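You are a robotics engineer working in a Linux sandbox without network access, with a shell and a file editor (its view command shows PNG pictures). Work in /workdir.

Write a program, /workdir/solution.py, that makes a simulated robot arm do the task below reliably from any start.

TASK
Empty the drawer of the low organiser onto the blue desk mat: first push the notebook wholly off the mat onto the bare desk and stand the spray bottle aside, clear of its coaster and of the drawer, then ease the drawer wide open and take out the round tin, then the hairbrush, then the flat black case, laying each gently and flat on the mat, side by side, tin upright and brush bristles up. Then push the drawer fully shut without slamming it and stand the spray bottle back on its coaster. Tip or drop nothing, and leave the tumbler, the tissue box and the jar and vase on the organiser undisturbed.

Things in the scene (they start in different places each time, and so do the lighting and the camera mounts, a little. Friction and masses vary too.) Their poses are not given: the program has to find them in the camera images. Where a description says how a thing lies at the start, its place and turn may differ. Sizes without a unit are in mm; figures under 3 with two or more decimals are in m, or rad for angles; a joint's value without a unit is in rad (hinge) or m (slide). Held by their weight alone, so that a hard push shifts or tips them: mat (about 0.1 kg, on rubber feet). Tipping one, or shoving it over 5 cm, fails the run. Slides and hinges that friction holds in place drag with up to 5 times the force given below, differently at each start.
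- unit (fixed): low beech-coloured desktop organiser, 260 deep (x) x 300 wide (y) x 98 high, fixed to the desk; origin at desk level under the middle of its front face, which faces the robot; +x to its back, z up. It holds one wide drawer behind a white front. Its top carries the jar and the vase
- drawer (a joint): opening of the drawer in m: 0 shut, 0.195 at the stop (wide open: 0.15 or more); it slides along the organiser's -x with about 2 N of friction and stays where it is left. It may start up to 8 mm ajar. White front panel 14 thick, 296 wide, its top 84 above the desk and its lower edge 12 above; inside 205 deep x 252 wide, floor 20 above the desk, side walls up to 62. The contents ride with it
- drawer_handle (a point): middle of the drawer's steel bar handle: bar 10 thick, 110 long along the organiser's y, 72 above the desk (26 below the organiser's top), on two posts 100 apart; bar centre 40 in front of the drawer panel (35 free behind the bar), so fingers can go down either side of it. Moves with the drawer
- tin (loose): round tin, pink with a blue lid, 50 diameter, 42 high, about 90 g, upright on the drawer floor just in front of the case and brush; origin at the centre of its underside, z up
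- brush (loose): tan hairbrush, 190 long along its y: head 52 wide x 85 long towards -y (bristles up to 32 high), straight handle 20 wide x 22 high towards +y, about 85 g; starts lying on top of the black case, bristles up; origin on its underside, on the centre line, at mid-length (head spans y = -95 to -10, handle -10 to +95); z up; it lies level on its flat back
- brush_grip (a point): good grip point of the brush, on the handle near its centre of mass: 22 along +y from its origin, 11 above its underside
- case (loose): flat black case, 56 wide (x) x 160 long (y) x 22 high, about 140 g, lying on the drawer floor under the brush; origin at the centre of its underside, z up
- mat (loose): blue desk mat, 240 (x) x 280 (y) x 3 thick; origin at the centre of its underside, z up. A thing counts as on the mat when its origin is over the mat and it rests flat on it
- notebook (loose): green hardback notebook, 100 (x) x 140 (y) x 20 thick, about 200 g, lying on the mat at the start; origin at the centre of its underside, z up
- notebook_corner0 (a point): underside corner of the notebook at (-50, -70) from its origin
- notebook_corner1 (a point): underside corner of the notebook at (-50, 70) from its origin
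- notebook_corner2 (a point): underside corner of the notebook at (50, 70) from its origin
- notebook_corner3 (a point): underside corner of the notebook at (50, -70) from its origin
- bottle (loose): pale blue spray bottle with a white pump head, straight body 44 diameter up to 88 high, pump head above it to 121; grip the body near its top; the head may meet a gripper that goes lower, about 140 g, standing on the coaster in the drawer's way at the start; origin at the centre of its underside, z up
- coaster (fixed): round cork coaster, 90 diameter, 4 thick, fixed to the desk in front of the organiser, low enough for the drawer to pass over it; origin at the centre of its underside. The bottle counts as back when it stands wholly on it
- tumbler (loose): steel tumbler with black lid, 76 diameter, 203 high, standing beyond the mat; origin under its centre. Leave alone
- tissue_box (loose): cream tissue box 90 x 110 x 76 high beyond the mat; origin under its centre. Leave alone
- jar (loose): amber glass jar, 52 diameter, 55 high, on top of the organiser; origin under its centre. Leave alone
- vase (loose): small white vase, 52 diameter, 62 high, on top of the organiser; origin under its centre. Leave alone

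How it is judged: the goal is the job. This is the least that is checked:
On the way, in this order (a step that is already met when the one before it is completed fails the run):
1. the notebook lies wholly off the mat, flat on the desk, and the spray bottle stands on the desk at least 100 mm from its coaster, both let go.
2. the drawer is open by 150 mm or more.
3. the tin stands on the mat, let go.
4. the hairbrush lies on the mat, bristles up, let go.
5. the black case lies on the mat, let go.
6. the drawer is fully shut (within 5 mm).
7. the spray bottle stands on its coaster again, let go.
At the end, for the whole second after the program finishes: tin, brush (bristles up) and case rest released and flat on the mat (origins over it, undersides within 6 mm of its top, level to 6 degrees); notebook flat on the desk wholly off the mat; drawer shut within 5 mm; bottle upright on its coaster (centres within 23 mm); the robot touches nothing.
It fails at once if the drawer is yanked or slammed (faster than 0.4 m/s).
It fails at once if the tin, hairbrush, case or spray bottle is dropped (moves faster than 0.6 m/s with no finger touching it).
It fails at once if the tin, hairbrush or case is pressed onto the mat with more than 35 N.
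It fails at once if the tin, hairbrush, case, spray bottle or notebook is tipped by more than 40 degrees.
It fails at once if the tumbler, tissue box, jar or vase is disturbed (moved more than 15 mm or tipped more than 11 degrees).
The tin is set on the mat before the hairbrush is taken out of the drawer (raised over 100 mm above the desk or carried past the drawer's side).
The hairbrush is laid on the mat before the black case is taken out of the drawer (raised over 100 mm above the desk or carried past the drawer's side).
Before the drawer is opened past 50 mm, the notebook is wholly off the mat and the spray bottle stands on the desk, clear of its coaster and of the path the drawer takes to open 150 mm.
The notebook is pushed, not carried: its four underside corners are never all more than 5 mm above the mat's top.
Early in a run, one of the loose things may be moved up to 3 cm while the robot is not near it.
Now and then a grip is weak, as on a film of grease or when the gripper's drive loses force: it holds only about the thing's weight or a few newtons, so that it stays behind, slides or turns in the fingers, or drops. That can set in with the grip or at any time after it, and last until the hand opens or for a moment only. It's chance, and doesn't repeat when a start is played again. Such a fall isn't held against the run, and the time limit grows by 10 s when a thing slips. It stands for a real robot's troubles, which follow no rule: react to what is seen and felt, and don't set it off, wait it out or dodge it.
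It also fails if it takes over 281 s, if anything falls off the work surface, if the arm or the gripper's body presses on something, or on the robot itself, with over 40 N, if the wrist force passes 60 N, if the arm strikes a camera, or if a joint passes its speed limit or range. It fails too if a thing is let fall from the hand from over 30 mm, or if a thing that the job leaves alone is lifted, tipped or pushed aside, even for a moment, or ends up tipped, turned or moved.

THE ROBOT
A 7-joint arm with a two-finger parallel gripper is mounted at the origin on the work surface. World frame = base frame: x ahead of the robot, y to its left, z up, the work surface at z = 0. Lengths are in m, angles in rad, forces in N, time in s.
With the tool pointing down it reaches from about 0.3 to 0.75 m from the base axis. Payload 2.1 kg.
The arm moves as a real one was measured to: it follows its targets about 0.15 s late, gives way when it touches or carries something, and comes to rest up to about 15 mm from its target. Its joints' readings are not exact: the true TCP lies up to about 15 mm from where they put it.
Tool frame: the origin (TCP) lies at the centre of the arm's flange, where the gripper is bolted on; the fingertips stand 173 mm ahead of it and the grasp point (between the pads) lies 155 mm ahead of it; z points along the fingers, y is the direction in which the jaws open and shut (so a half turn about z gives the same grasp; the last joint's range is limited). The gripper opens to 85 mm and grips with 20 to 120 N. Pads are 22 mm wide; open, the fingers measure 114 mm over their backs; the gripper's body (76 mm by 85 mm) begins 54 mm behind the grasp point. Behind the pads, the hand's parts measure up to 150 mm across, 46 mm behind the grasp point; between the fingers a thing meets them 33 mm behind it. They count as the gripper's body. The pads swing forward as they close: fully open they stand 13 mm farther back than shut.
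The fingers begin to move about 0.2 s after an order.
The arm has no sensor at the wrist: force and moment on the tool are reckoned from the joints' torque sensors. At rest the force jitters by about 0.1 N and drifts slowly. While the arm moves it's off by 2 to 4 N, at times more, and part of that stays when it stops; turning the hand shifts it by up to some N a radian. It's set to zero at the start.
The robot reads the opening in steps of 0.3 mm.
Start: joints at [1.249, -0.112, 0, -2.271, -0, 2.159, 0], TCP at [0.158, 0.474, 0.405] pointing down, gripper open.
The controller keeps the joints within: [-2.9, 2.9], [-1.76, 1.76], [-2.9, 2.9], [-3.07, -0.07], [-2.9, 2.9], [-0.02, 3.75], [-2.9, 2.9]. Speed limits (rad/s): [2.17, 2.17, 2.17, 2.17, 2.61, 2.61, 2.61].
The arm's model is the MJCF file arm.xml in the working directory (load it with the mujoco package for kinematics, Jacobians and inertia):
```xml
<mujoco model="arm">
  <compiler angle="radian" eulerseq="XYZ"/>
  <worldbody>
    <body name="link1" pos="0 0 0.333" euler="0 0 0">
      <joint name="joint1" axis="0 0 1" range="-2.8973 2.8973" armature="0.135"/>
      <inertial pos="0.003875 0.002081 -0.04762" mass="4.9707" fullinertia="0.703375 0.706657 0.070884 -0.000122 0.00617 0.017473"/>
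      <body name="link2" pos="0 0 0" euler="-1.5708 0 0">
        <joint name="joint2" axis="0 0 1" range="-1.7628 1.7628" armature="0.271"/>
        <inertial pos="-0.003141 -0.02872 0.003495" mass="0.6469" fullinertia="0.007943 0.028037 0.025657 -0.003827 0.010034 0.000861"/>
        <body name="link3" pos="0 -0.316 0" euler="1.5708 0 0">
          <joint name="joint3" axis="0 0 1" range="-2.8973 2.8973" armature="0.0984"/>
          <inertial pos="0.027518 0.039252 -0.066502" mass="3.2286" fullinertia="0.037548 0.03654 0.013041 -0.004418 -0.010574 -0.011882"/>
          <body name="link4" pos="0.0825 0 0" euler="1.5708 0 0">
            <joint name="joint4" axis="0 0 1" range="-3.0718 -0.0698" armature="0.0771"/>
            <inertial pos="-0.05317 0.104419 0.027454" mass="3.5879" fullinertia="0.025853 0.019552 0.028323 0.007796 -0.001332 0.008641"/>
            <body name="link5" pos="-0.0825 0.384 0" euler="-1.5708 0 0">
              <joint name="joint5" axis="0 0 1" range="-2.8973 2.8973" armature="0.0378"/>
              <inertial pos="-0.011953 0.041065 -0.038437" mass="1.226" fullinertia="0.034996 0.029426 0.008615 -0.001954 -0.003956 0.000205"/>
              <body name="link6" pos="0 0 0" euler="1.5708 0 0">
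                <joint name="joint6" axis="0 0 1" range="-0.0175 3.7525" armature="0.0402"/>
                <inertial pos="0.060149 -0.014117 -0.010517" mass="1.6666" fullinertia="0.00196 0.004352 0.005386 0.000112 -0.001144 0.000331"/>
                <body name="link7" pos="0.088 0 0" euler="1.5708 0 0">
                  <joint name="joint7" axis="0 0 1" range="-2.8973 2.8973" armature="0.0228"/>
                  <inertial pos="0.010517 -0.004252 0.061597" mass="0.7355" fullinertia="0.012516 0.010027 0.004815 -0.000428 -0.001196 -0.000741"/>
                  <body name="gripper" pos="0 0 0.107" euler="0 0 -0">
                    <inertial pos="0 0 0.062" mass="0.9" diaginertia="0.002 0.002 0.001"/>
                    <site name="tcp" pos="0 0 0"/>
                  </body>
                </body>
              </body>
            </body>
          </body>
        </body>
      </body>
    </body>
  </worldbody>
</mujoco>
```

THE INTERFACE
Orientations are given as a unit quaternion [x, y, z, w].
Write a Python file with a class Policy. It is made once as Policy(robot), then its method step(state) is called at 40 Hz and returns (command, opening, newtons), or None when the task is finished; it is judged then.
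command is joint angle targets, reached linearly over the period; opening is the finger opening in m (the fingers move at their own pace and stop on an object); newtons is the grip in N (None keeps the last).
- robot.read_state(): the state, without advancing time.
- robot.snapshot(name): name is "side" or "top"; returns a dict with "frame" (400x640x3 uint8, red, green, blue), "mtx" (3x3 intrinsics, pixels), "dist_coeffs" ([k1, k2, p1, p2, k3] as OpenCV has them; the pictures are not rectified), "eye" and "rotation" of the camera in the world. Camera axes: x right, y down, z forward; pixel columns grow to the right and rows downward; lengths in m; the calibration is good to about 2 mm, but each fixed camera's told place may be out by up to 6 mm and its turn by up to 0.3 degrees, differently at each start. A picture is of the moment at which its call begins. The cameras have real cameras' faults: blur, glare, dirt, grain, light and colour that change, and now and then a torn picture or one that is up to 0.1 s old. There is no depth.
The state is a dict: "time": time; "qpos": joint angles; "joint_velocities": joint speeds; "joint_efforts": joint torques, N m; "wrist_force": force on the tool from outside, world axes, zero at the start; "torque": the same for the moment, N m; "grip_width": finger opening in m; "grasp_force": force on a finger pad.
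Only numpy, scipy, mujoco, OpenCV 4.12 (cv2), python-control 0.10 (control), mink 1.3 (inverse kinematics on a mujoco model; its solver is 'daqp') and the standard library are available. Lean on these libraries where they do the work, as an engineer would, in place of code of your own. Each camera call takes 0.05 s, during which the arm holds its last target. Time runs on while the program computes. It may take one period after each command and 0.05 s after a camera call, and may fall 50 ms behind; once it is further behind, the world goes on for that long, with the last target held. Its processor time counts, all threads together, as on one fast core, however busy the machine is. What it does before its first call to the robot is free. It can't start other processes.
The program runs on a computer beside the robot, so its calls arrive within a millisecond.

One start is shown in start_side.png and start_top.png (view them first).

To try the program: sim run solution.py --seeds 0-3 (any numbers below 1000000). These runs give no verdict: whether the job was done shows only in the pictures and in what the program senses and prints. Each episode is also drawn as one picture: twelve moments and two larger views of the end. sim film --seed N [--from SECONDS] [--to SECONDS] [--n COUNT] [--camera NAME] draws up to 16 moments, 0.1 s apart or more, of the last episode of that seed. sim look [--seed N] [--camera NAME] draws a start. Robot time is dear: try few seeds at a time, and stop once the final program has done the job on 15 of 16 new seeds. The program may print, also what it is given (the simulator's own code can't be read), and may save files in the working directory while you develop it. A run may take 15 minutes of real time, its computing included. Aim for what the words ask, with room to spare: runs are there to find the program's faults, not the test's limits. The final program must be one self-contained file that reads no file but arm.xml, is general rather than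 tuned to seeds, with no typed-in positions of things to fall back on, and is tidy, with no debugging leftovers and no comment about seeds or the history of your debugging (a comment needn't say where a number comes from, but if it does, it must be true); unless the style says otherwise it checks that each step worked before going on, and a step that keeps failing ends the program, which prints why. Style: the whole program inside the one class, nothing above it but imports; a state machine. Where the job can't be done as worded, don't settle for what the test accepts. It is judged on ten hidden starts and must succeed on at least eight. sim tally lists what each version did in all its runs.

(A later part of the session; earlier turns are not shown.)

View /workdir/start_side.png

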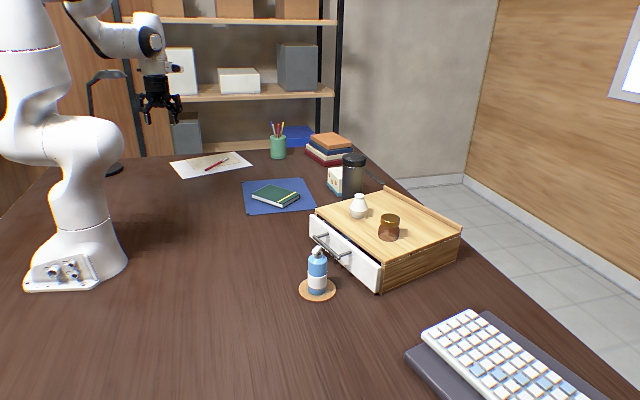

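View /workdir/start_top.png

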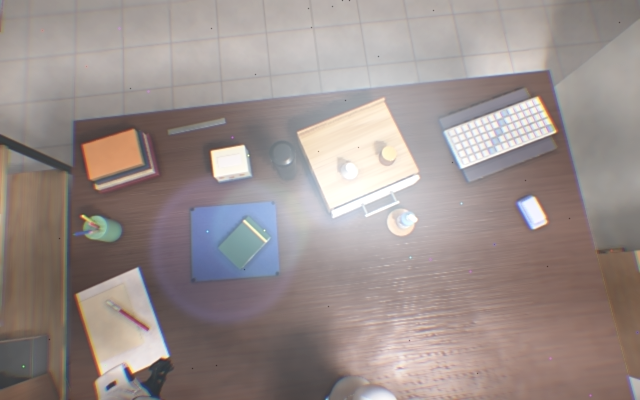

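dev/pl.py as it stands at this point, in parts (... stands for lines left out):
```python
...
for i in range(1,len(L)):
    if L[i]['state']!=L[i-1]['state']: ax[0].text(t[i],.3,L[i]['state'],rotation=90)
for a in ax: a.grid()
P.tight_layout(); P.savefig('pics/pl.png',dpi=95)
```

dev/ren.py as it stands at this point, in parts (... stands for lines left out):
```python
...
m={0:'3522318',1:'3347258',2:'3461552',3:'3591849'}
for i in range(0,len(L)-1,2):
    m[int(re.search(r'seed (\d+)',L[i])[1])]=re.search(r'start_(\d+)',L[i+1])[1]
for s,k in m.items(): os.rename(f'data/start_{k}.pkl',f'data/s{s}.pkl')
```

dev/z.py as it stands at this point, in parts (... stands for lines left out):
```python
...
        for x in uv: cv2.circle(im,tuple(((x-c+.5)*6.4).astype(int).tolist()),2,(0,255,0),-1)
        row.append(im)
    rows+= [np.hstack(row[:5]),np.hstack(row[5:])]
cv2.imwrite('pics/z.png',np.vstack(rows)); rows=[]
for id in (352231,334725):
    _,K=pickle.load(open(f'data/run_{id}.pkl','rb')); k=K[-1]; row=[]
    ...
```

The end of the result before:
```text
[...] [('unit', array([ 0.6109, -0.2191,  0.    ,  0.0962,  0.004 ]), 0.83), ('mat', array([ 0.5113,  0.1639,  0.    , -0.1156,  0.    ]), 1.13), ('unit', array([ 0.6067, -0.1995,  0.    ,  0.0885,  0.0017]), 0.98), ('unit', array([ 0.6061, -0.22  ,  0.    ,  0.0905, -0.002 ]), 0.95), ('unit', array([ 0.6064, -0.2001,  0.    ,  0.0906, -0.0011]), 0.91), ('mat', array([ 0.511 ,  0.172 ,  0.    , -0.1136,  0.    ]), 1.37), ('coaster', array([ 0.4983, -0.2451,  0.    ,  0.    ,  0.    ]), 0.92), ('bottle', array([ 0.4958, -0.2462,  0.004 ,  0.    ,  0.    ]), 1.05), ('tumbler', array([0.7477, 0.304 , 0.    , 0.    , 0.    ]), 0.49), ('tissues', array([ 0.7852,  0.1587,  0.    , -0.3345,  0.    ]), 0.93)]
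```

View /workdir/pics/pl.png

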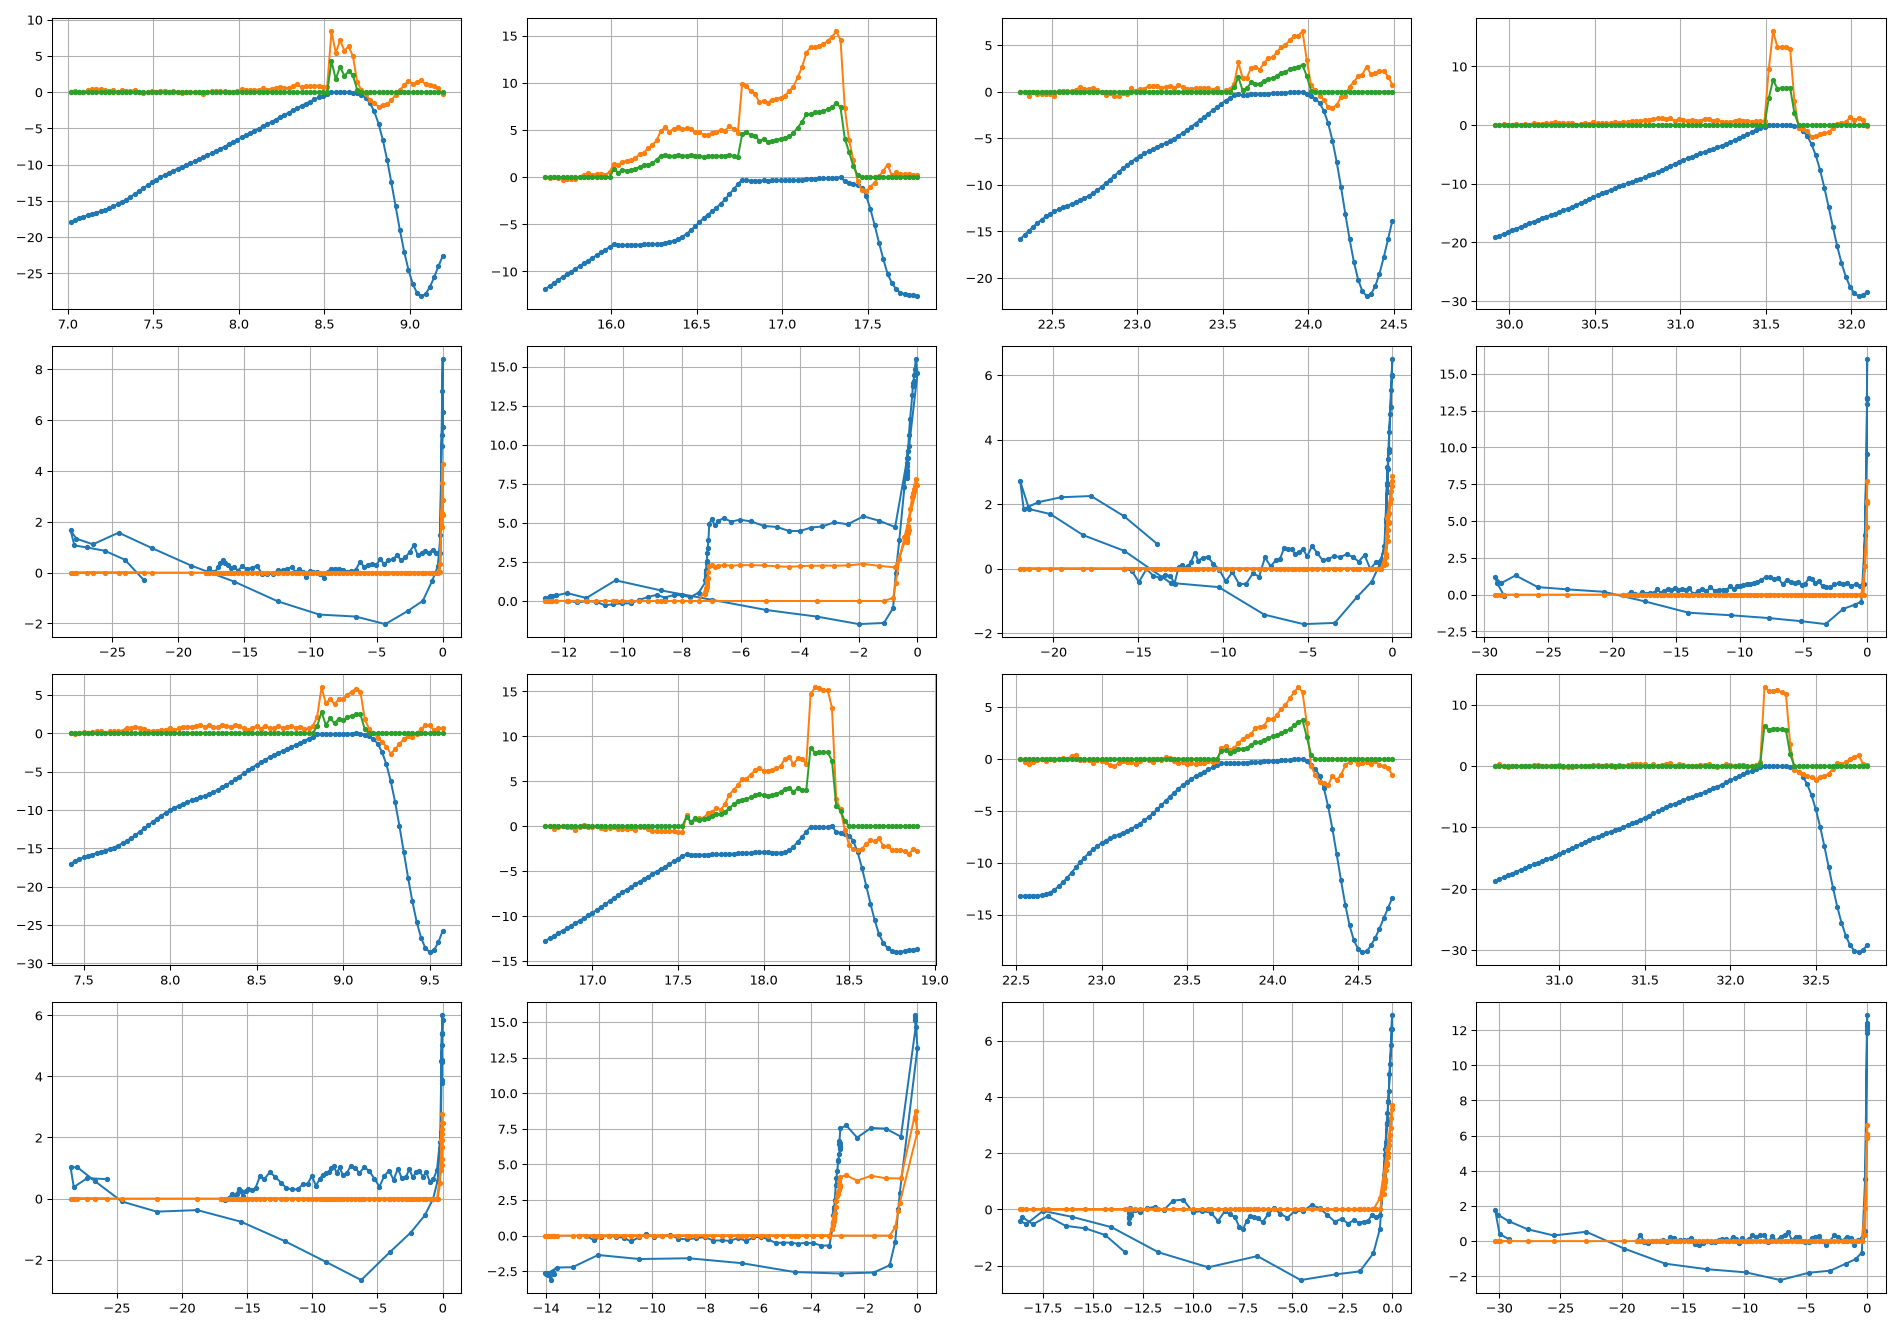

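```bash
cd /workdir; cat > dev/edit1.py <<'E'
s=open('solution.py').read()
def between(a,b,new):
    global s
    i=s.index(a); j=s.index(b,i); s=s[:i]+new+s[j:]
def rep(a,b):
    global s
    assert s.count(a)==1,a
    s=s.replace(a,b)
between('    DT = 0.025','    FINGERS =','''    JOB = (("survey", None), ("feel_desk", None), ("feel_front", None), ("feel_side", None),
           ("push_notebook", "notebook"), ("locate", "bottle"), ("open_drawer", None),
           ("locate", "tin"), ("locate", "brush"), ("locate", "case"),
           ("shut_drawer", None), ("locate", "bottle"), ("inspect", None), ("done", None))

    Grasp = collections.namedtuple("Grasp", "width opening along level top")
    GRASPS = dict(bottle=Grasp(0.044, 0.085, 0.0, 0.069, 0.104), tin=Grasp(0.05, 0.085, 0.0, 0.014, 0.042),
                  brush=Grasp(0.02, 0.05, 0.02, 0.004, 0.022), case=Grasp(0.056, 0.08, 0.0, 0.0, 0.022))
    ROUND = ("bottle", "tin")
    SLOTS = dict(tin=0.098, brush=0.018, case=-0.072)
    MAT, MAT_TOP, COASTER_TOP = (0.12, 0.14), 0.003, 0.004
    NOTEBOOK = (0.05, 0.07)
    FLOOR, WALL_TOP, PANEL, HANDLE, WIDE_OPEN = 0.02, 0.062, -0.014, -0.054, 0.191

    DT = 0.025
''')
between('        self.opening, self.grip = ','    def step','''        self.opening, self.grip, self.holding = 0.085, 40.0, False
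        self.stage, self.action = 0, None
        self.state, self.thing = self.JOB[0]

''')
between('    def retry','    # Planning','''    def advance(self):
        self.stage += 1
        self.failures.clear()
        state, self.thing = self.JOB[self.stage]
        return state

    def retry(self, state, why, tries=3):
        self.failures[self.state] += 1
        if self.failures[self.state] >= tries:
            self.report(f"giving up: {why}")
            return "failed"
        self.report(f"{why}; trying again")
        return state

    # States

    def survey(self):
        yield from self.wait(0.1 + self.failures["survey"])
        self.look(6)
        unit, _ = self.fit("unit", (0.6, 0, 0, 0, 0.004), (0.2, 0.45, 0, 0.6, 0), 0.02, 0.12, blur=0)
        mat, _ = self.fit("mat", (0.5, 0, 0, 0, 0), (0.25, 0.5, 0, 0.6, 0), 0.02, 0.15, blur=0)
        unit, unit_score = self.align_cameras(unit)
        mat, mat_score = self.fit("mat", mat, (0.025, 0.025, 0, 0.05, 0), 0.006, 0.03)
        coaster, coaster_score = self.fit("coaster", self.pose(self.at(unit, -0.15, 0)), (0.12, 0.15, 0, 0, 0), 0.007)
        bottle, bottle_score = self.fit("bottle", coaster + (0, 0, self.COASTER_TOP, 0, 0), (0.06, 0.06, 0, 0, 0), 0.005)
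        notebook, notebook_score = self.fit("notebook", mat + (0, 0, self.MAT_TOP, 0, 0), (0.11, 0.12, 0, 1.6, 0), 0.012, 0.16)
        if min(unit_score, mat_score, coaster_score, bottle_score, notebook_score) < self.SEEN:
            return self.retry("survey", "can't make out the organiser, mat, coaster, bottle and notebook")
        beyond = self.pose(self.at(mat, 0.28, 0))
        self.poses.update(
            unit=unit, mat=mat, coaster=coaster, bottle=bottle, notebook=notebook,
            tumbler=self.fit("tumbler", beyond, (0.14, 0.28, 0, 0, 0), 0.009)[0],
            tissues=self.fit("tissues", beyond, (0.14, 0.28, 0, 1.6, 0), 0.014, 0.25)[0])
        self.aside = self.choose_aside()
        return self.advance()

    def feel_desk(self):
        self.opening = 0.0
        yield from self.travel(self.aside, self.poses["unit"][3])
        yield from self.move(z=0.028)
        if not (yield from self.creep(self.DOWN, 0.05)):
            return self.retry("feel_desk", "felt no desk")
        self.correct(self.DOWN * self.tip[2])
        return self.advance()

    def feel_front(self):
        unit = self.poses["unit"]
        ahead = self.heading(unit[3])
        side = -np.copysign(0.11, self.local(unit, self.poses["bottle"])[1])
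        face = self.PANEL - unit[4] - self.PAD
        yield from self.travel(self.at(unit, face - 0.028, side), unit[3])
        if (yield from self.lower(0.066, clear=0.09)):
            return self.retry("feel_front", "met something in front of the drawer")
        felt = yield from self.creep(ahead, 0.06)
        if felt:
            self.correct(ahead * (face - self.local(unit, self.tip)[0]))
        yield from self.move(self.target[:3] - 0.012 * ahead)
        return self.advance() if felt else self.retry("feel_front", "felt no drawer front")

    def feel_side(self):
        unit = self.poses["unit"]
        left = self.heading(unit[3] + np.pi / 2)
        face = -0.15 - self.PAD
        yield from self.travel(self.at(unit, 0.012, face - 0.028), unit[3] + np.pi / 2)
        if (yield from self.lower(0.08, clear=0.104)):
            return self.retry("feel_side", "met something beside the organiser")
        felt = yield from self.creep(left, 0.06)
        if felt:
            self.correct(left * (face - self.local(unit, self.tip)[1]))
        yield from self.move(self.target[:3] - 0.012 * left)
        return self.advance() if felt else self.retry("feel_side", "felt no side of the organiser")

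    def push_notebook(self):
        yield from self.withdraw(-0.7)
        self.find("mat", 0.035, 0.2)
        if not self.find("notebook", 0.06, 0.7):
            return self.retry("push_notebook", "can't see the notebook", 6)
        if self.notebook_is_clear():
            return self.advance()
        if self.failures["pushes"] == 4:
            return self.retry("failed", "the notebook won't leave the mat", 0)
        path, self.opening, end = self.plan_push()
        yield from self.travel(path[0], path[0, 3], exact=True)
        if self.has_moved("notebook"):
            return self.retry("push_notebook", "the notebook has moved", 6)
        if (yield from self.lower(path[0, 2], clear=0.028)):
            return self.retry("push_notebook", "met something behind the notebook", 6)
        self.failures["pushes"] += 1
        yield from self.follow(path, speed=0.06, limit=15)
        self.poses["notebook"] = end + np.append(self.target[:2] - path[-1, :2], (0, 0, 0))
        yield from self.move(self.target[:3] - 0.012 * self.unit_vector(path[-1, :3] - path[-2, :3]))
        return "push_notebook"

    def locate(self):
        thing = self.thing
        yield from self.withdraw(-0.7 if thing == "bottle" else 0.15)
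        if thing in self.SLOTS:
            self.find("mat", 0.02, 0.1)
        if not self.find_loose(thing):
            return self.retry("locate", f"can't see the {thing} standing or lying as it should", 4)
        if self.is_placed(thing):
            self.report(f"the {thing} is in place")
            return self.advance()
        self.failures["grasps"] += 1
        return "grasp" if self.failures["grasps"] <= 4 else self.retry("failed", f"can't get the {thing} there", 0)

    def grasp(self):
        thing, pose, grasp = self.thing, self.poses[self.thing], self.GRASPS[self.thing]
        self.opening = grasp.opening
        yaw = self.poses["unit"][3] if thing in self.ROUND else pose[3] + np.pi / 2
        turn = 0 if thing in self.ROUND else self.turn_to_goal()
        spot = self.at(pose, 0, grasp.along)
        yield from self.travel(spot, self.hand_yaw(yaw, spot, turn, self.goal(thing)), exact=True)
        if self.has_moved(thing):
            self.report(f"the {thing} has moved")
            return "locate"
        if (yield from self.lower(pose[2] + grasp.level, clear=pose[2] + grasp.top + 0.006)):
            self.report(f"met something on the way down to the {thing}")
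            return "locate"
        if not (yield from self.close(grasp.width)):
            self.report(f"the fingers did not close on the {thing}")
            yield from self.release(grasp.opening)
            return "locate"
        return "carry"

    def carry(self):
        thing, pose, grasp = self.thing, self.poses[self.thing], self.GRASPS[self.thing]
        goal, unit = self.goal(thing), self.poses["unit"]
        yaw = self.target[3] + (0 if thing in self.ROUND else self.turn_to_goal())
        spot = self.at(goal, 0, grasp.along)
        self.hang = self.tip[2] - pose[2]
        legs = [dict(z=self.hang + self.carry_height(), speed=0.07)]
        if self.in_drawer(pose):
            legs.append(dict(xy=self.at(unit, self.local(unit, self.target)[0], 0.28), speed=0.13))
        legs.append(dict(xy=spot, yaw=yaw, speed=0.08))
        start = self.target.copy()
        for leg in legs:
            stopped = yield from self.move(**leg, limit=10)
            if stopped:
                break
        self.poses[thing] = self.pose(pose[:3], pose[3] + self.target[3] - start[3])
        self.poses[thing][:2] = self.at(self.pose(self.tip, self.poses[thing][3]), 0, -grasp.along)[:2]
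        if not self.has_grip():
            self.report(f"the {thing} slipped out of the fingers")
            yield from self.release(grasp.opening)
            return "locate"
        if stopped:
            self.report(f"the {thing} met something")
        return "set_down"

    def set_down(self):
        thing, grasp = self.thing, self.GRASPS[self.thing]
        pose = self.poses[thing]
        pose[2] = self.supports(thing, pose)[0]
        level = pose[2] + self.hang
        if self.target[2] > level + 0.025:
            yield from self.move(z=level + 0.022, speed=0.07, limit=8)
        yield from self.creep(self.DOWN, self.target[2] - level + 0.008, force=4)
        if self.has_grip() and self.tip[2] > level + 0.005:
            yield from self.creep(self.DOWN, self.target[2] - level, force=8)
        self.report(f"down at {1000 * (self.tip[2] - level):.1f}")
        yield from self.release(min(grasp.width + 0.02, 0.085) if thing in self.SLOTS else 0.085)
        yield from self.move(z=max(pose[2] + grasp.top + 0.012, self.target[2]), speed=0.05)
        return "locate"

    def open_drawer(self):
        unit = self.poses["unit"]
        self.opening = 0.032
        yield from self.travel(self.at(unit, self.HANDLE - unit[4], 0), unit[3] + np.pi / 2)
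        if (yield from self.lower(0.059, clear=0.09)):
            self.report("met something on the way down to the handle")
        elif (yield from self.close(0.01)):
            gives = np.array([self.heading(unit[3] + np.pi / 2), self.DOWN])
            yield from self.move(self.at(unit, self.HANDLE - self.WIDE_OPEN, 0), speed=0.045, limit=25, gives=gives)
            unit[4] = self.HANDLE - self.local(unit, self.tip)[0]
        yield from self.release(0.032)
        yield from self.withdraw(0.15)
        if not self.find_drawer() or unit[4] < self.WIDE_OPEN - 0.009:
            return self.retry("open_drawer", "the drawer is not wide open", 4)
        return self.advance()

    def shut_drawer(self):
        unit = self.poses["unit"]
        ahead = self.heading(unit[3])
        face = self.HANDLE - 0.005 - self.PAD
        self.opening = 0.0
        yield from self.travel(self.at(unit, face - unit[4] - 0.014, 0), unit[3])
        if (yield from self.lower(0.06, clear=0.084)):
            return self.retry("shut_drawer", "met something in front of the handle")
        yield from self.creep(ahead, 0.03, speed=0.02)
        if self.local(unit, self.tip)[0] < face - 0.02:
            yield from self.move(self.at(unit, face - 0.012, 0), speed=0.05, limit=25)
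        stopped = yield from self.creep(ahead, 0.05, force=16, rest=self.free_force)
        felt = face - self.local(unit, self.tip)[0]
        self.report(f"shut at {1000 * felt:.1f}")
        yield from self.move(self.target[:3] - 0.015 * ahead)
        yield from self.withdraw(-0.7)
        if not (stopped and felt < 0.008 and self.find_drawer() and unit[4] < 0.008):
            return self.retry("shut_drawer", "the drawer is not shut")
        return self.advance()

    def inspect(self):
        yield from self.withdraw(-0.7)
        wrong = [thing for thing in self.GRASPS if not (self.find_loose(thing) and self.is_placed(thing))]
        if not (self.find("notebook", 0.02, 0.2) and self.notebook_is_clear()):
            wrong.append("notebook")
        if wrong:
            return self.retry("inspect", f"not seen in place: {', '.join(wrong)}")
        self.report("the job is done")
        return self.advance()

    # Finding things

    def align_cameras(self, unit):
        fits = {name: self.fit("unit", unit, (0.025, 0.03, 0, 0.04, 0.01), 0.005, 0.02, views=[view])
                for name, view in self.views.items()}
        unit, score = fits["top"] if fits["top"][1] > self.SEEN else fits["side"]
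        for name, (pose, seen) in fits.items():
            if seen > self.SEEN:
                shift = self.at(unit, -unit[4], 0) - self.at(pose, -pose[4], 0)
                self.camera_shifts[name] += shift
                self.views[name]["eye"] += shift
        ajar = np.clip(unit[4], 0.002, 0.006)
        unit[:3], unit[4] = self.at(unit, ajar - unit[4], 0), ajar
        return unit, score

    def find(self, name, shift, turn):
        pose, score = self.fit(name, self.poses[name], (shift, shift, 0, turn, 0), 0.007, 0.1)
        if score > self.SEEN:
            self.poses[name] = pose
        return score > self.SEEN

    def find_drawer(self):
        unit = self.poses["unit"]
        pose, score = self.fit("drawer", np.append(unit[:4], 0.1), (0, 0, 0, 0, 0.11), 0.002)
        if score > self.SEEN:
            unit[4] = pose[4]
        return score > self.SEEN

    def find_loose(self, thing):
        unit = self.poses["unit"]
        if thing in self.poses:
            centre, shift, turn = self.poses[thing], 0.05 + 0.03 * self.failures["locate"], 0.5
            turn *= 1 + 2 * self.failures["locate"]
        else:
            centre, shift, turn = self.pose(self.at(unit, 0.09 - unit[4], 0), unit[3]), 0.1, 0.4
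        span = (shift, shift, 0, 0 if thing in self.ROUND else turn, 0)
        pose, score = max((self.fit(thing, (*centre[:2], z, centre[3], 0), span, 0.007, 0.1)
                           for z in self.supports(thing, centre)), key=lambda found: found[1])
        if score > self.SEEN:
            pose[2] = min(self.supports(thing, pose), key=lambda z: abs(z - pose[2]))
            self.poses[thing] = pose
        return score > self.SEEN

    def has_moved(self, name):
        self.look(3)
        known = self.poses[name]
        pose, score = self.fit(name, known, (0.04, 0.04, 0, 0 if name in self.ROUND else 0.3, 0), 0.007, 0.1)
        return score > self.SEEN + 0.15 and np.linalg.norm(pose[:2] - known[:2]) > 0.012

    def supports(self, thing, pose):
        if self.in_drawer(pose):
            return [self.FLOOR + self.GRASPS["case"].top] if thing == "brush" else [self.FLOOR]
        if self.gap(pose, self.poses["mat"], self.MAT) < 0:
            return [self.MAT_TOP]
        return [self.COASTER_TOP if np.linalg.norm(pose[:2] - self.poses["coaster"][:2]) < 0.045 else 0.0]

    def in_drawer(self, pose):
        x, y = self.local(self.poses["unit"], pose)
        return -self.poses["unit"][4] < x < 0 and abs(y) < 0.132

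    def goal(self, thing):
        if thing in self.SLOTS:
            mat = self.poses["mat"]
            return self.pose(self.at(mat, 0, self.SLOTS[thing]), mat[3] - np.pi / 2)
        return self.poses["coaster"] if "case" in self.poses else self.pose(self.aside)

    def turn_to_goal(self):
        turn = self.goal(self.thing)[3] - self.poses[self.thing][3]
        return turn if self.in_drawer(self.poses[self.thing]) and abs(turn) < 2.4 else self.wrap(turn, np.pi)

    def is_placed(self, thing):
        pose, goal = self.poses[thing], self.goal(thing)
        askew = 0 if thing in self.ROUND else abs(self.wrap(pose[3] - goal[3], np.pi))
        return np.linalg.norm(pose[:2] - goal[:2]) < 0.016 and askew < 0.2

    def carry_height(self):
        if self.thing == "bottle":
            return self.COASTER_TOP + 0.012
        return self.WALL_TOP + 0.028

    def notebook_rim(self, poses):
        xs, ys = np.meshgrid(np.linspace(-1, 1, 7), np.linspace(-1, 1, 7))
        rim = np.maximum(np.abs(xs), np.abs(ys)) == 1
        xs, ys = xs[rim, None] * self.NOTEBOOK[0], ys[rim, None] * self.NOTEBOOK[1]
        yaw = poses[..., None, 3]
        return poses[..., None, :3] + xs * self.heading(yaw) + ys * self.heading(yaw + np.pi / 2)

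    def drawer_path_gap(self, points):
        unit = self.poses["unit"]
        return self.gap(points, self.pose(self.at(unit, -0.14, 0), unit[3]), (0.14, 0.15))

    def notebook_is_clear(self):
        rim = self.notebook_rim(self.poses["notebook"])
        return min(self.gap(rim, self.poses["mat"], self.MAT).min(), self.drawer_path_gap(rim).min()) > 0.012

''')
rep('    # Geometry\n','''    def plan_push(self):
        plans = [self.cost_push(face, bend) for face in range(4) for bend in (0, -2, 2, -4, 4, -7, 7)]
        return min(plans, key=lambda plan: plan[0])[1:]

    def cost_push(self, face, bend):
        notebook, mat, unit = (self.poses[name] for name in ("notebook", "mat", "unit"))
        depth, breadth = self.NOTEBOOK[face % 2], self.NOTEBOOK[1 - face % 2]
        opening = min(1.3 * breadth - 0.008, 0.08)
        step, run_up = 0.005, 0.02
        turned = np.clip(bend * step * np.arange(100), -1.5, 1.5)
        course = notebook[3] + face * np.pi / 2 + turned
        poses = np.tile(notebook, (len(turned), 1))
        poses[1:, :3] += np.cumsum(step * self.heading(course[1:]), axis=0)
        poses[:, 3] += turned
        rims = self.notebook_rim(poses)
        clear = np.minimum(self.gap(rims, mat, self.MAT), self.drawer_path_gap(rims)).min(1) > 0.035
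        count = max(np.argmax(clear) + 1, 3) if clear.any() else len(clear)
        poses, rims, course = poses[:count], rims[:count], course[:count]

        course = np.append([course[0]] * round(run_up / step), course)
        hand = poses[:, :3] - (depth + self.PAD) * self.heading(course[-count:])
        hand = np.vstack([hand[0] - np.arange(run_up, 1e-6, -step)[:, None] * self.heading(course[0]), hand])
        hand[:, 2] = 0.011 - self.swing(opening)
        yaw = self.hand_yaw(course[0], hand[0], course[-1] - course[0], hand[-1]) + course - course[0]
        knuckles = 0.055 * self.heading(yaw + np.pi / 2)
        wrist_grip = hand + 0.06 * self.heading(yaw - np.pi / 4)

        def tumbler_gap(points):
            return np.linalg.norm(points[..., :2] - self.poses["tumbler"][:2], axis=-1).min() - 0.038

        def room(points):
            return min(tumbler_gap(points), self.gap(points, self.poses["tissues"], (0.045, 0.055)).min(),
                       self.gap(points, self.pose(self.at(unit, 0.12, 0), unit[3]), (0.142, 0.15)).min(),
                       np.linalg.norm(points[..., :2] - self.poses["coaster"][:2], axis=-1).min() - 0.06,
                       np.linalg.norm(points[..., :2], axis=-1).min() - 0.12)

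        least = min(room(rims), room(hand) - 0.043, room(hand + knuckles) - 0.022, room(hand - knuckles) - 0.022,
                    tumbler_gap(wrist_grip) - 0.035)
        reach = np.linalg.norm(hand[:, :2], axis=1)
        cost = (step * count + 0.04 * abs(course[-1] - course[0]) + 0.004 * abs(bend) + (not clear.any())
                + 20 * max(0.03 - least, 0) + 10 * max(0.3 - reach.min(), 0) + 10 * max(reach.max() - 0.72, 0)
                + 3 * max(self.local(mat, hand)[:, 0].max() - self.MAT[0], 0) + 2 * self.clutter(rims[-1:])[0])
        poses[-1, 2] = 0
        return cost, np.column_stack([hand, yaw]), opening, poses[-1]

    # Geometry

    @staticmethod
    def unit_vector(vector):
        return vector / np.linalg.norm(vector)
''')
rep('    DT = 0.025\n','    DT = 0.025\n    DOWN = np.array([0, 0, -1.0])\n')
between('        speed = (self.planned[-1]','        most =','''        speed = (self.planned[-1] - self.planned[-2]) / self.DT
        acceleration = (self.planned[-1] - 2 * self.planned[-2] + self.planned[-3]) / self.DT ** 2
        error = self.planned[0] - self.sensed["qpos"]
        jacobian, inertial = np.zeros((6, 7)), np.zeros(7)
        mujoco.mj_jacSite(self.arm, self.kinematics, jacobian[:3], jacobian[3:], 0)
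        mujoco.mj_mulM(self.arm, self.kinematics, inertial, np.clip(acceleration, -4, 4))
        stiffness = np.diag(self.JOINT_STIFFNESS) + (jacobian.T * self.TOOL_STIFFNESS) @ jacobian
        damping = np.diag(self.JOINT_DAMPING) + (jacobian.T * self.TOOL_DAMPING) @ jacobian
        friction = 0.9 * self.JOINT_FRICTION * np.clip(speed / 0.008 + error / 0.003, -1, 1)
        if np.abs(speed).max() < 0.25:
            self.integral = np.clip(self.integral + 1.5 * error * self.DT, -0.01, 0.01)
        self.integral *= 0.995
        command = (self.planned[-1] + np.linalg.solve(stiffness, inertial + damping @ speed + friction)
                   + 0.3 * np.clip(error, -0.01, 0.01) + self.integral)
''')
rep('''        mujoco.mj_kinematics(self.arm, self.kinematics)
        mujoco.mj_comPos(self.arm, self.kinematics)
''','''        mujoco.mj_fwdPosition(self.arm, self.kinematics)
''')
rep('''(self.LAG + 1))

    def force''','''(self.LAG + 1))
        self.integral[:] = 0

    def force''')
between('    def move(','    # Vision','''    def move(self, xy=None, z=None, yaw=None, speed=0.15, **guard):
        goal = self.target.copy()
        if xy is not None:
            goal[:2] = xy[:2]
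        if z is not None:
            goal[2] = z
        if yaw is not None:
            goal[3] = yaw
        return (yield from self.follow(np.linspace(self.target, goal, 12), speed, **guard))

    def follow(self, path, speed, limit=20.0, gives=np.zeros((1, 3))):
        base = np.arctan2(path[:, 1], path[:, 0])
        rates = [np.linalg.norm(np.diff(path[:, :3], axis=0), axis=1) / speed, np.diff(base) / 0.65,
                 np.diff(path[:, 3] - base) / 0.8, np.diff(np.hypot(path[:, 0], path[:, 1])) / 0.17]
        seconds = max(np.abs(rates).max(0).sum(), 3.0 * np.sqrt(speed * rates[0].sum()), 0.1)
        steps, knots = int(seconds / self.DT), np.linspace(0, 1, len(path))
        rest, given = self.force(), np.zeros(4)
        for t in np.minimum(np.arange(1, steps + self.LAG + 1) / steps, 1):
            before = self.target
            share = t ** 3 * (10 - 15 * t + 6 * t * t)
            given[:3] += 0.001 * self.DT * (gives @ (self.force() - rest)) @ gives
            self.target = np.array([np.interp(share, knots, column) for column in path.T]) + given
            yield
            load = self.forces[-1] - rest
            blocked = np.linalg.norm(load) > limit and load @ (self.target - before)[:3] < 0
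            if blocked:
                self.halt()
                return True
            if self.holding and not self.has_grip():
                yield from self.brake((self.target - before) / self.DT)
                return True
        return False

    def brake(self, velocity):
        steps = int(np.linalg.norm(velocity[:3]) / 0.8 / self.DT) + 4
        for share in np.linspace(1, 0, steps):
            self.target = self.target + share * velocity * self.DT
            yield

    def hand_yaw(self, yaw, start, turn=0.0, end=None):
        end = start if end is None else end
        options = self.wrap(yaw) + np.pi * np.arange(-1, 2)
        wrist = np.maximum(np.abs(np.arctan2(start[1], start[0]) - options),
                           np.abs(np.arctan2(end[1], end[0]) - options - turn))
        return options[np.argmin(np.abs(options - self.target[3]) + 100 * np.maximum(wrist - 2.55, 0))]

    def travel(self, xy, yaw, exact=False):
        if self.target[2] < self.TRAVEL_HEIGHT - 0.001:
            yield from self.move(z=self.TRAVEL_HEIGHT)
        yield from self.move(xy, self.TRAVEL_HEIGHT, yaw if exact else self.hand_yaw(yaw, xy), speed=0.22)

    def withdraw(self, azimuth):
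        azimuth = (azimuth, 0.9, -0.9, 0.15)[self.failures[self.state] % 4]
        yield from self.travel(0.3 * self.heading(azimuth), self.target[3])
        yield from self.settle()
        self.look()

    def lower(self, z, clear):
        if (yield from self.move(z=clear)):
            return True
        self.free_force = self.force()
        return (yield from self.creep(self.DOWN, clear - z, speed=0.03))

    def creep(self, direction, distance, speed=0.013, force=5.0, rest=None):
        by_pads = rest is None and not self.holding
        if rest is None:
            yield from self.settle()
            rest = self.force()
        start, pressed = self.target[:3].copy(), 0
        steps = max(int(distance / speed / self.DT), 1)
        for count in range(1, steps + 2 * self.LAG):
            self.target[:3] = start + direction * distance * min(count / steps, 1)
            yield
            pressed = pressed + 1 if (rest - self.forces[-1]) @ direction > force else 0
            if pressed >= 2 or (by_pads and self.sensed["grasp_force"] > 0.4):
                self.halt()
                return True
            if self.holding and not self.has_grip():
                break
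        return False

    def close(self, width):
        self.opening, self.grip_width = 0.0, width
        widths = collections.deque(maxlen=6)
        for count in range(60):
            yield
            widths.append(self.sensed["grip_width"])
            if count > 16 and np.ptp(widths) < 0.0004:
                break
        self.holding = abs(widths[-1] - width) < 0.006
        return self.holding

    def has_grip(self):
        return self.sensed["grip_width"] > self.grip_width - 0.009

    def release(self, opening):
        self.opening, self.holding = opening, False
        for _ in range(50):
            yield
            if self.sensed["grip_width"] > opening - 0.002:
                break
        self.halt()

''')
rep('''            tissues=[self.plate(''','''            brush=[self.outline([(0.01, -0.01, 0.013), (0.01, 0.093, 0.013), (-0.01, 0.093, 0.013),
                                 (-0.01, -0.01, 0.013)], self.WOOD, 0.007),
                   self.outline([(-0.01, -0.01, 0.018), (-0.026, -0.01, 0.018), (-0.026, -0.095, 0.018),
                                 (0.026, -0.095, 0.018), (0.026, -0.01, 0.018), (0.01, -0.01, 0.018)], self.WOOD, 0.007,
                                weight=0.7),
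                   self.sides((-0.026, 0.026), (-0.095, -0.01), (0, 0.018), self.WOOD, 0.009, weight=0.7)],
            case=[self.plate(*case, 0.022, self.DARK, 0.008), self.sides(*case, (0, 0.022), self.DARK, 0.01)],
            tissues=[self.plate(''')
rep('''        tissues = (''','''        case = (-0.028, 0.028), (-0.08, 0.08)
        tissues = (''')
rep('''            tumbler=[self.arc''','''            tin=[self.arc(0.025, 0.042, (0.6, 1.5, 0), 24), self.arc(0.025, 0.03, self.BLUE, 10, near),
                 self.arc(0.025, 0, (0, -1, -3), 10, near), self.flanks(0.025, (0, 0.03), (0, -1, -3), 0.006)],
            tumbler=[self.arc''')
open('solution.py','w').write(s)
E
python3 dev/edit1.py
cat > dev/off.py <<'E'
import sys; sys.path.insert(0,'dev'); sys.path.insert(0,'.')
from plant import *; from solution import Policy as Po
import matplotlib; matplotlib.use('Agg'); import matplotlib.pyplot as P
x=np.load('data/plant.npy'); x[4]=.8
class T(Po):
    def survey(s):
        for xy,yaw in (((.5,-.45),0),((.63,-.38),1.6),((.3,0),1.6),((.68,.25),0),((.3,.2),0)):
            yield from s.travel(xy,yaw); yield from s.lower(.02,.05)
        return 'done'
f,ax=P.subplots(6,1,figsize=(18,14))
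for k,lag in enumerate((3,4,5)):
    T.LAG=lag
    q0=np.array([1.249,-.112,0,-2.271,0,2.159,0]); p=Plant(x,q0); o=T(None); C=[q0]*5; E=[];G=[];V=[]
    while (r:=o.step(dict(time=0,qpos=p.d.qpos.copy(),wrist_force=np.zeros(3),grasp_force=0,grip_width=0))) is not None:
        C.append(r[0]); E.append(o.tip.copy()); G.append(o.target[:3].copy()); V.append(np.abs(p.d.qvel)/o.SPEED_LIMITS)
        for j in range(5):
            u=len(C)-2+(j*.005-p.delay)/.025; i=int(u); p.sub(C[i]+(u-i)*(C[i+1]-C[i]))
    ax[2*k].plot((np.array(E)[lag:]-G[:-lag])*1e3); ax[2*k].set_ylim(-8,8); ax[2*k].grid(); ax[2*k+1].plot(V)
P.tight_layout(); P.savefig('pics/pl.png',dpi=90)
E
python3 dev/off.py
cat > dev/plan.py <<'E'
import sys,pickle,time,numpy as np; sys.path.insert(0,'.'); from solution import Policy as Po
import matplotlib; matplotlib.use('Agg'); import matplotlib.pyplot as P
class R:
    def __init__(s,d): s.d=d; s.n=0
    def snapshot(s,c): s.n+=1; return s.d[c][(s.n//2)%5]
    def read_state(s): return s.d['st']
f,ax=P.subplots(4,6,figsize=(21,13))
for s,a in zip(range(24),ax.ravel()):
    d=pickle.load(open(f'data/s{s}.pkl','rb')); o=Po(R(d)); t=time.process_time()
    while o.state=='survey': o.step(d['st'])
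    t1=time.process_time(); path,op,end=o.plan_push(); t2=time.process_time()
    cs=sorted(o.cost_push(fc,b)[0] for fc in range(4) for b in (0,-2,2,-4,4,-7,7))
    print(s,round(t1-t,2),round(t2-t1,2),np.round(cs[:3],2),o.aside.round(3),o.poses['unit'].round(3))
    X,Y=np.meshgrid(np.arange(.95,0.05,-.004),np.arange(.75,-.7,-.004),indexing='ij'); v=o.views['top']
    import cv2; im=cv2.remap(v['image'],*o.project(v,np.stack([X,Y,0*X],-1)),cv2.INTER_LINEAR)
    a.imshow(np.clip(im/255,0,1),extent=(.75,-.7,.05,.95),aspect='auto'); a.plot(path[:,1],path[:,0],'r'); r=o.notebook_rim(end); a.plot(r[:,1],r[:,0],'g.',ms=3); a.plot(o.aside[1],o.aside[0],'co')
    for n in ('tumbler','tissues'): a.plot(o.poses[n][1],o.poses[n][0],'m+')
    a.set_title(str(s)); a.axis('off')
P.tight_layout(); P.savefig('pics/z.png',dpi=92)
E
OMP_NUM_THREADS=1 OPENBLAS_NUM_THREADS=1 python3 dev/plan.py
```

View /workdir/pics/pl.png

View /workdir/pics/z.png

```text
0 0.84 0.04 [0.35 0.36 0.38] [ 0.4   -0.339  0.   ] [ 0.576 -0.154  0.    -0.271  0.005]
1 0.93 0.04 [0.2  0.23 0.26] [ 0.468 -0.438  0.   ] [ 0.607 -0.2    0.     0.089  0.002]
2 0.94 0.04 [0.2  0.22 0.25] [ 0.514 -0.37   0.   ] [ 0.665 -0.152  0.    -0.046  0.004]
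3 0.94 0.04 [0.2  0.23 0.27] [ 0.326 -0.579  0.   ] [ 0.62  -0.273  0.     0.246  0.003]
4 0.89 0.04 [0.27 0.28 0.33] [ 0.418 -0.486  0.   ] [ 0.648 -0.19   0.     0.267  0.003]
5 0.97 0.04 [0.21 0.25 0.25] [ 0.431 -0.47   0.   ] [ 0.597 -0.203  0.     0.217  0.002]
6 0.94 0.04 [0.43 0.51 0.55] [ 0.448 -0.413  0.   ] [ 0.553 -0.181  0.     0.064  0.006]
7 0.89 0.04 [0.22 0.28 0.29] [ 0.39  -0.502  0.   ] [ 0.554 -0.25   0.     0.148  0.002]
8 0.83 0.04 [0.33 0.39 0.43] [ 0.49 -0.39  0.  ] [ 0.629 -0.165  0.     0.004  0.005]
9 0.93 0.04 [0.35 0.38 0.39] [ 0.468 -0.422  0.   ] [ 0.679 -0.17   0.     0.123  0.003]
10 0.91 0.04 [0.26 0.26 0.27] [ 0.502 -0.386  0.   ] [ 0.569 -0.13   0.     0.302  0.004]
11 0.85 0.04 [0.27 0.31 0.34] [ 0.422 -0.473  0.   ] [ 0.616 -0.207  0.     0.188  0.002]
12 0.9 0.04 [0.27 0.28 0.3 ] [ 0.545 -0.337  0.   ] [ 0.647 -0.103  0.     0.079  0.002]
13 0.97 0.04 [0.22 0.27 0.32] [ 0.394 -0.504  0.   ] [ 0.624 -0.248  0.     0.126  0.002]
14 0.93 0.04 [0.36 0.38 0.39] [ 0.475 -0.427  0.   ] [ 0.628 -0.183  0.     0.114  0.004]
15 0.88 0.04 [0.21 0.22 0.26] [ 0.445 -0.457  0.   ] [ 0.552 -0.225  0.     0.058  0.004]
16 0.93 0.04 [0.24 0.25 0.29] [ 0.413 -0.313  0.   ] [ 0.556 -0.102  0.    -0.105  0.004]
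17 0.95 0.04 [0.34 0.37 0.38] [ 0.51 -0.38  0.  ] [ 0.645 -0.152  0.     0.02   0.002]
18 0.94 0.04 [0.35 0.39 0.4 ] [ 0.518 -0.336  0.   ] [ 0.639 -0.111  0.    -0.002  0.006]
19 0.94 0.04 [0.32 0.36 0.37] [ 0.452 -0.442  0.   ] [ 0.624 -0.195  0.     0.116  0.002]
20 0.91 0.04 [0.31 0.35 0.36] [ 0.4   -0.375  0.   ] [ 0.545 -0.165  0.    -0.114  0.004]
21 0.88 0.04 [0.2  0.26 0.27] [ 0.518 -0.371  0.   ] [ 0.652 -0.154  0.    -0.06   0.005]
22 0.87 0.04 [0.21 0.22 0.27] [ 0.382 -0.517  0.   ] [ 0.617 -0.246  0.     0.178  0.004]
23 0.89 0.04 [0.35 0.36 0.36] [ 0.442 -0.404  0.   ] [ 0.586 -0.194  0.    -0.113  0.004]
```

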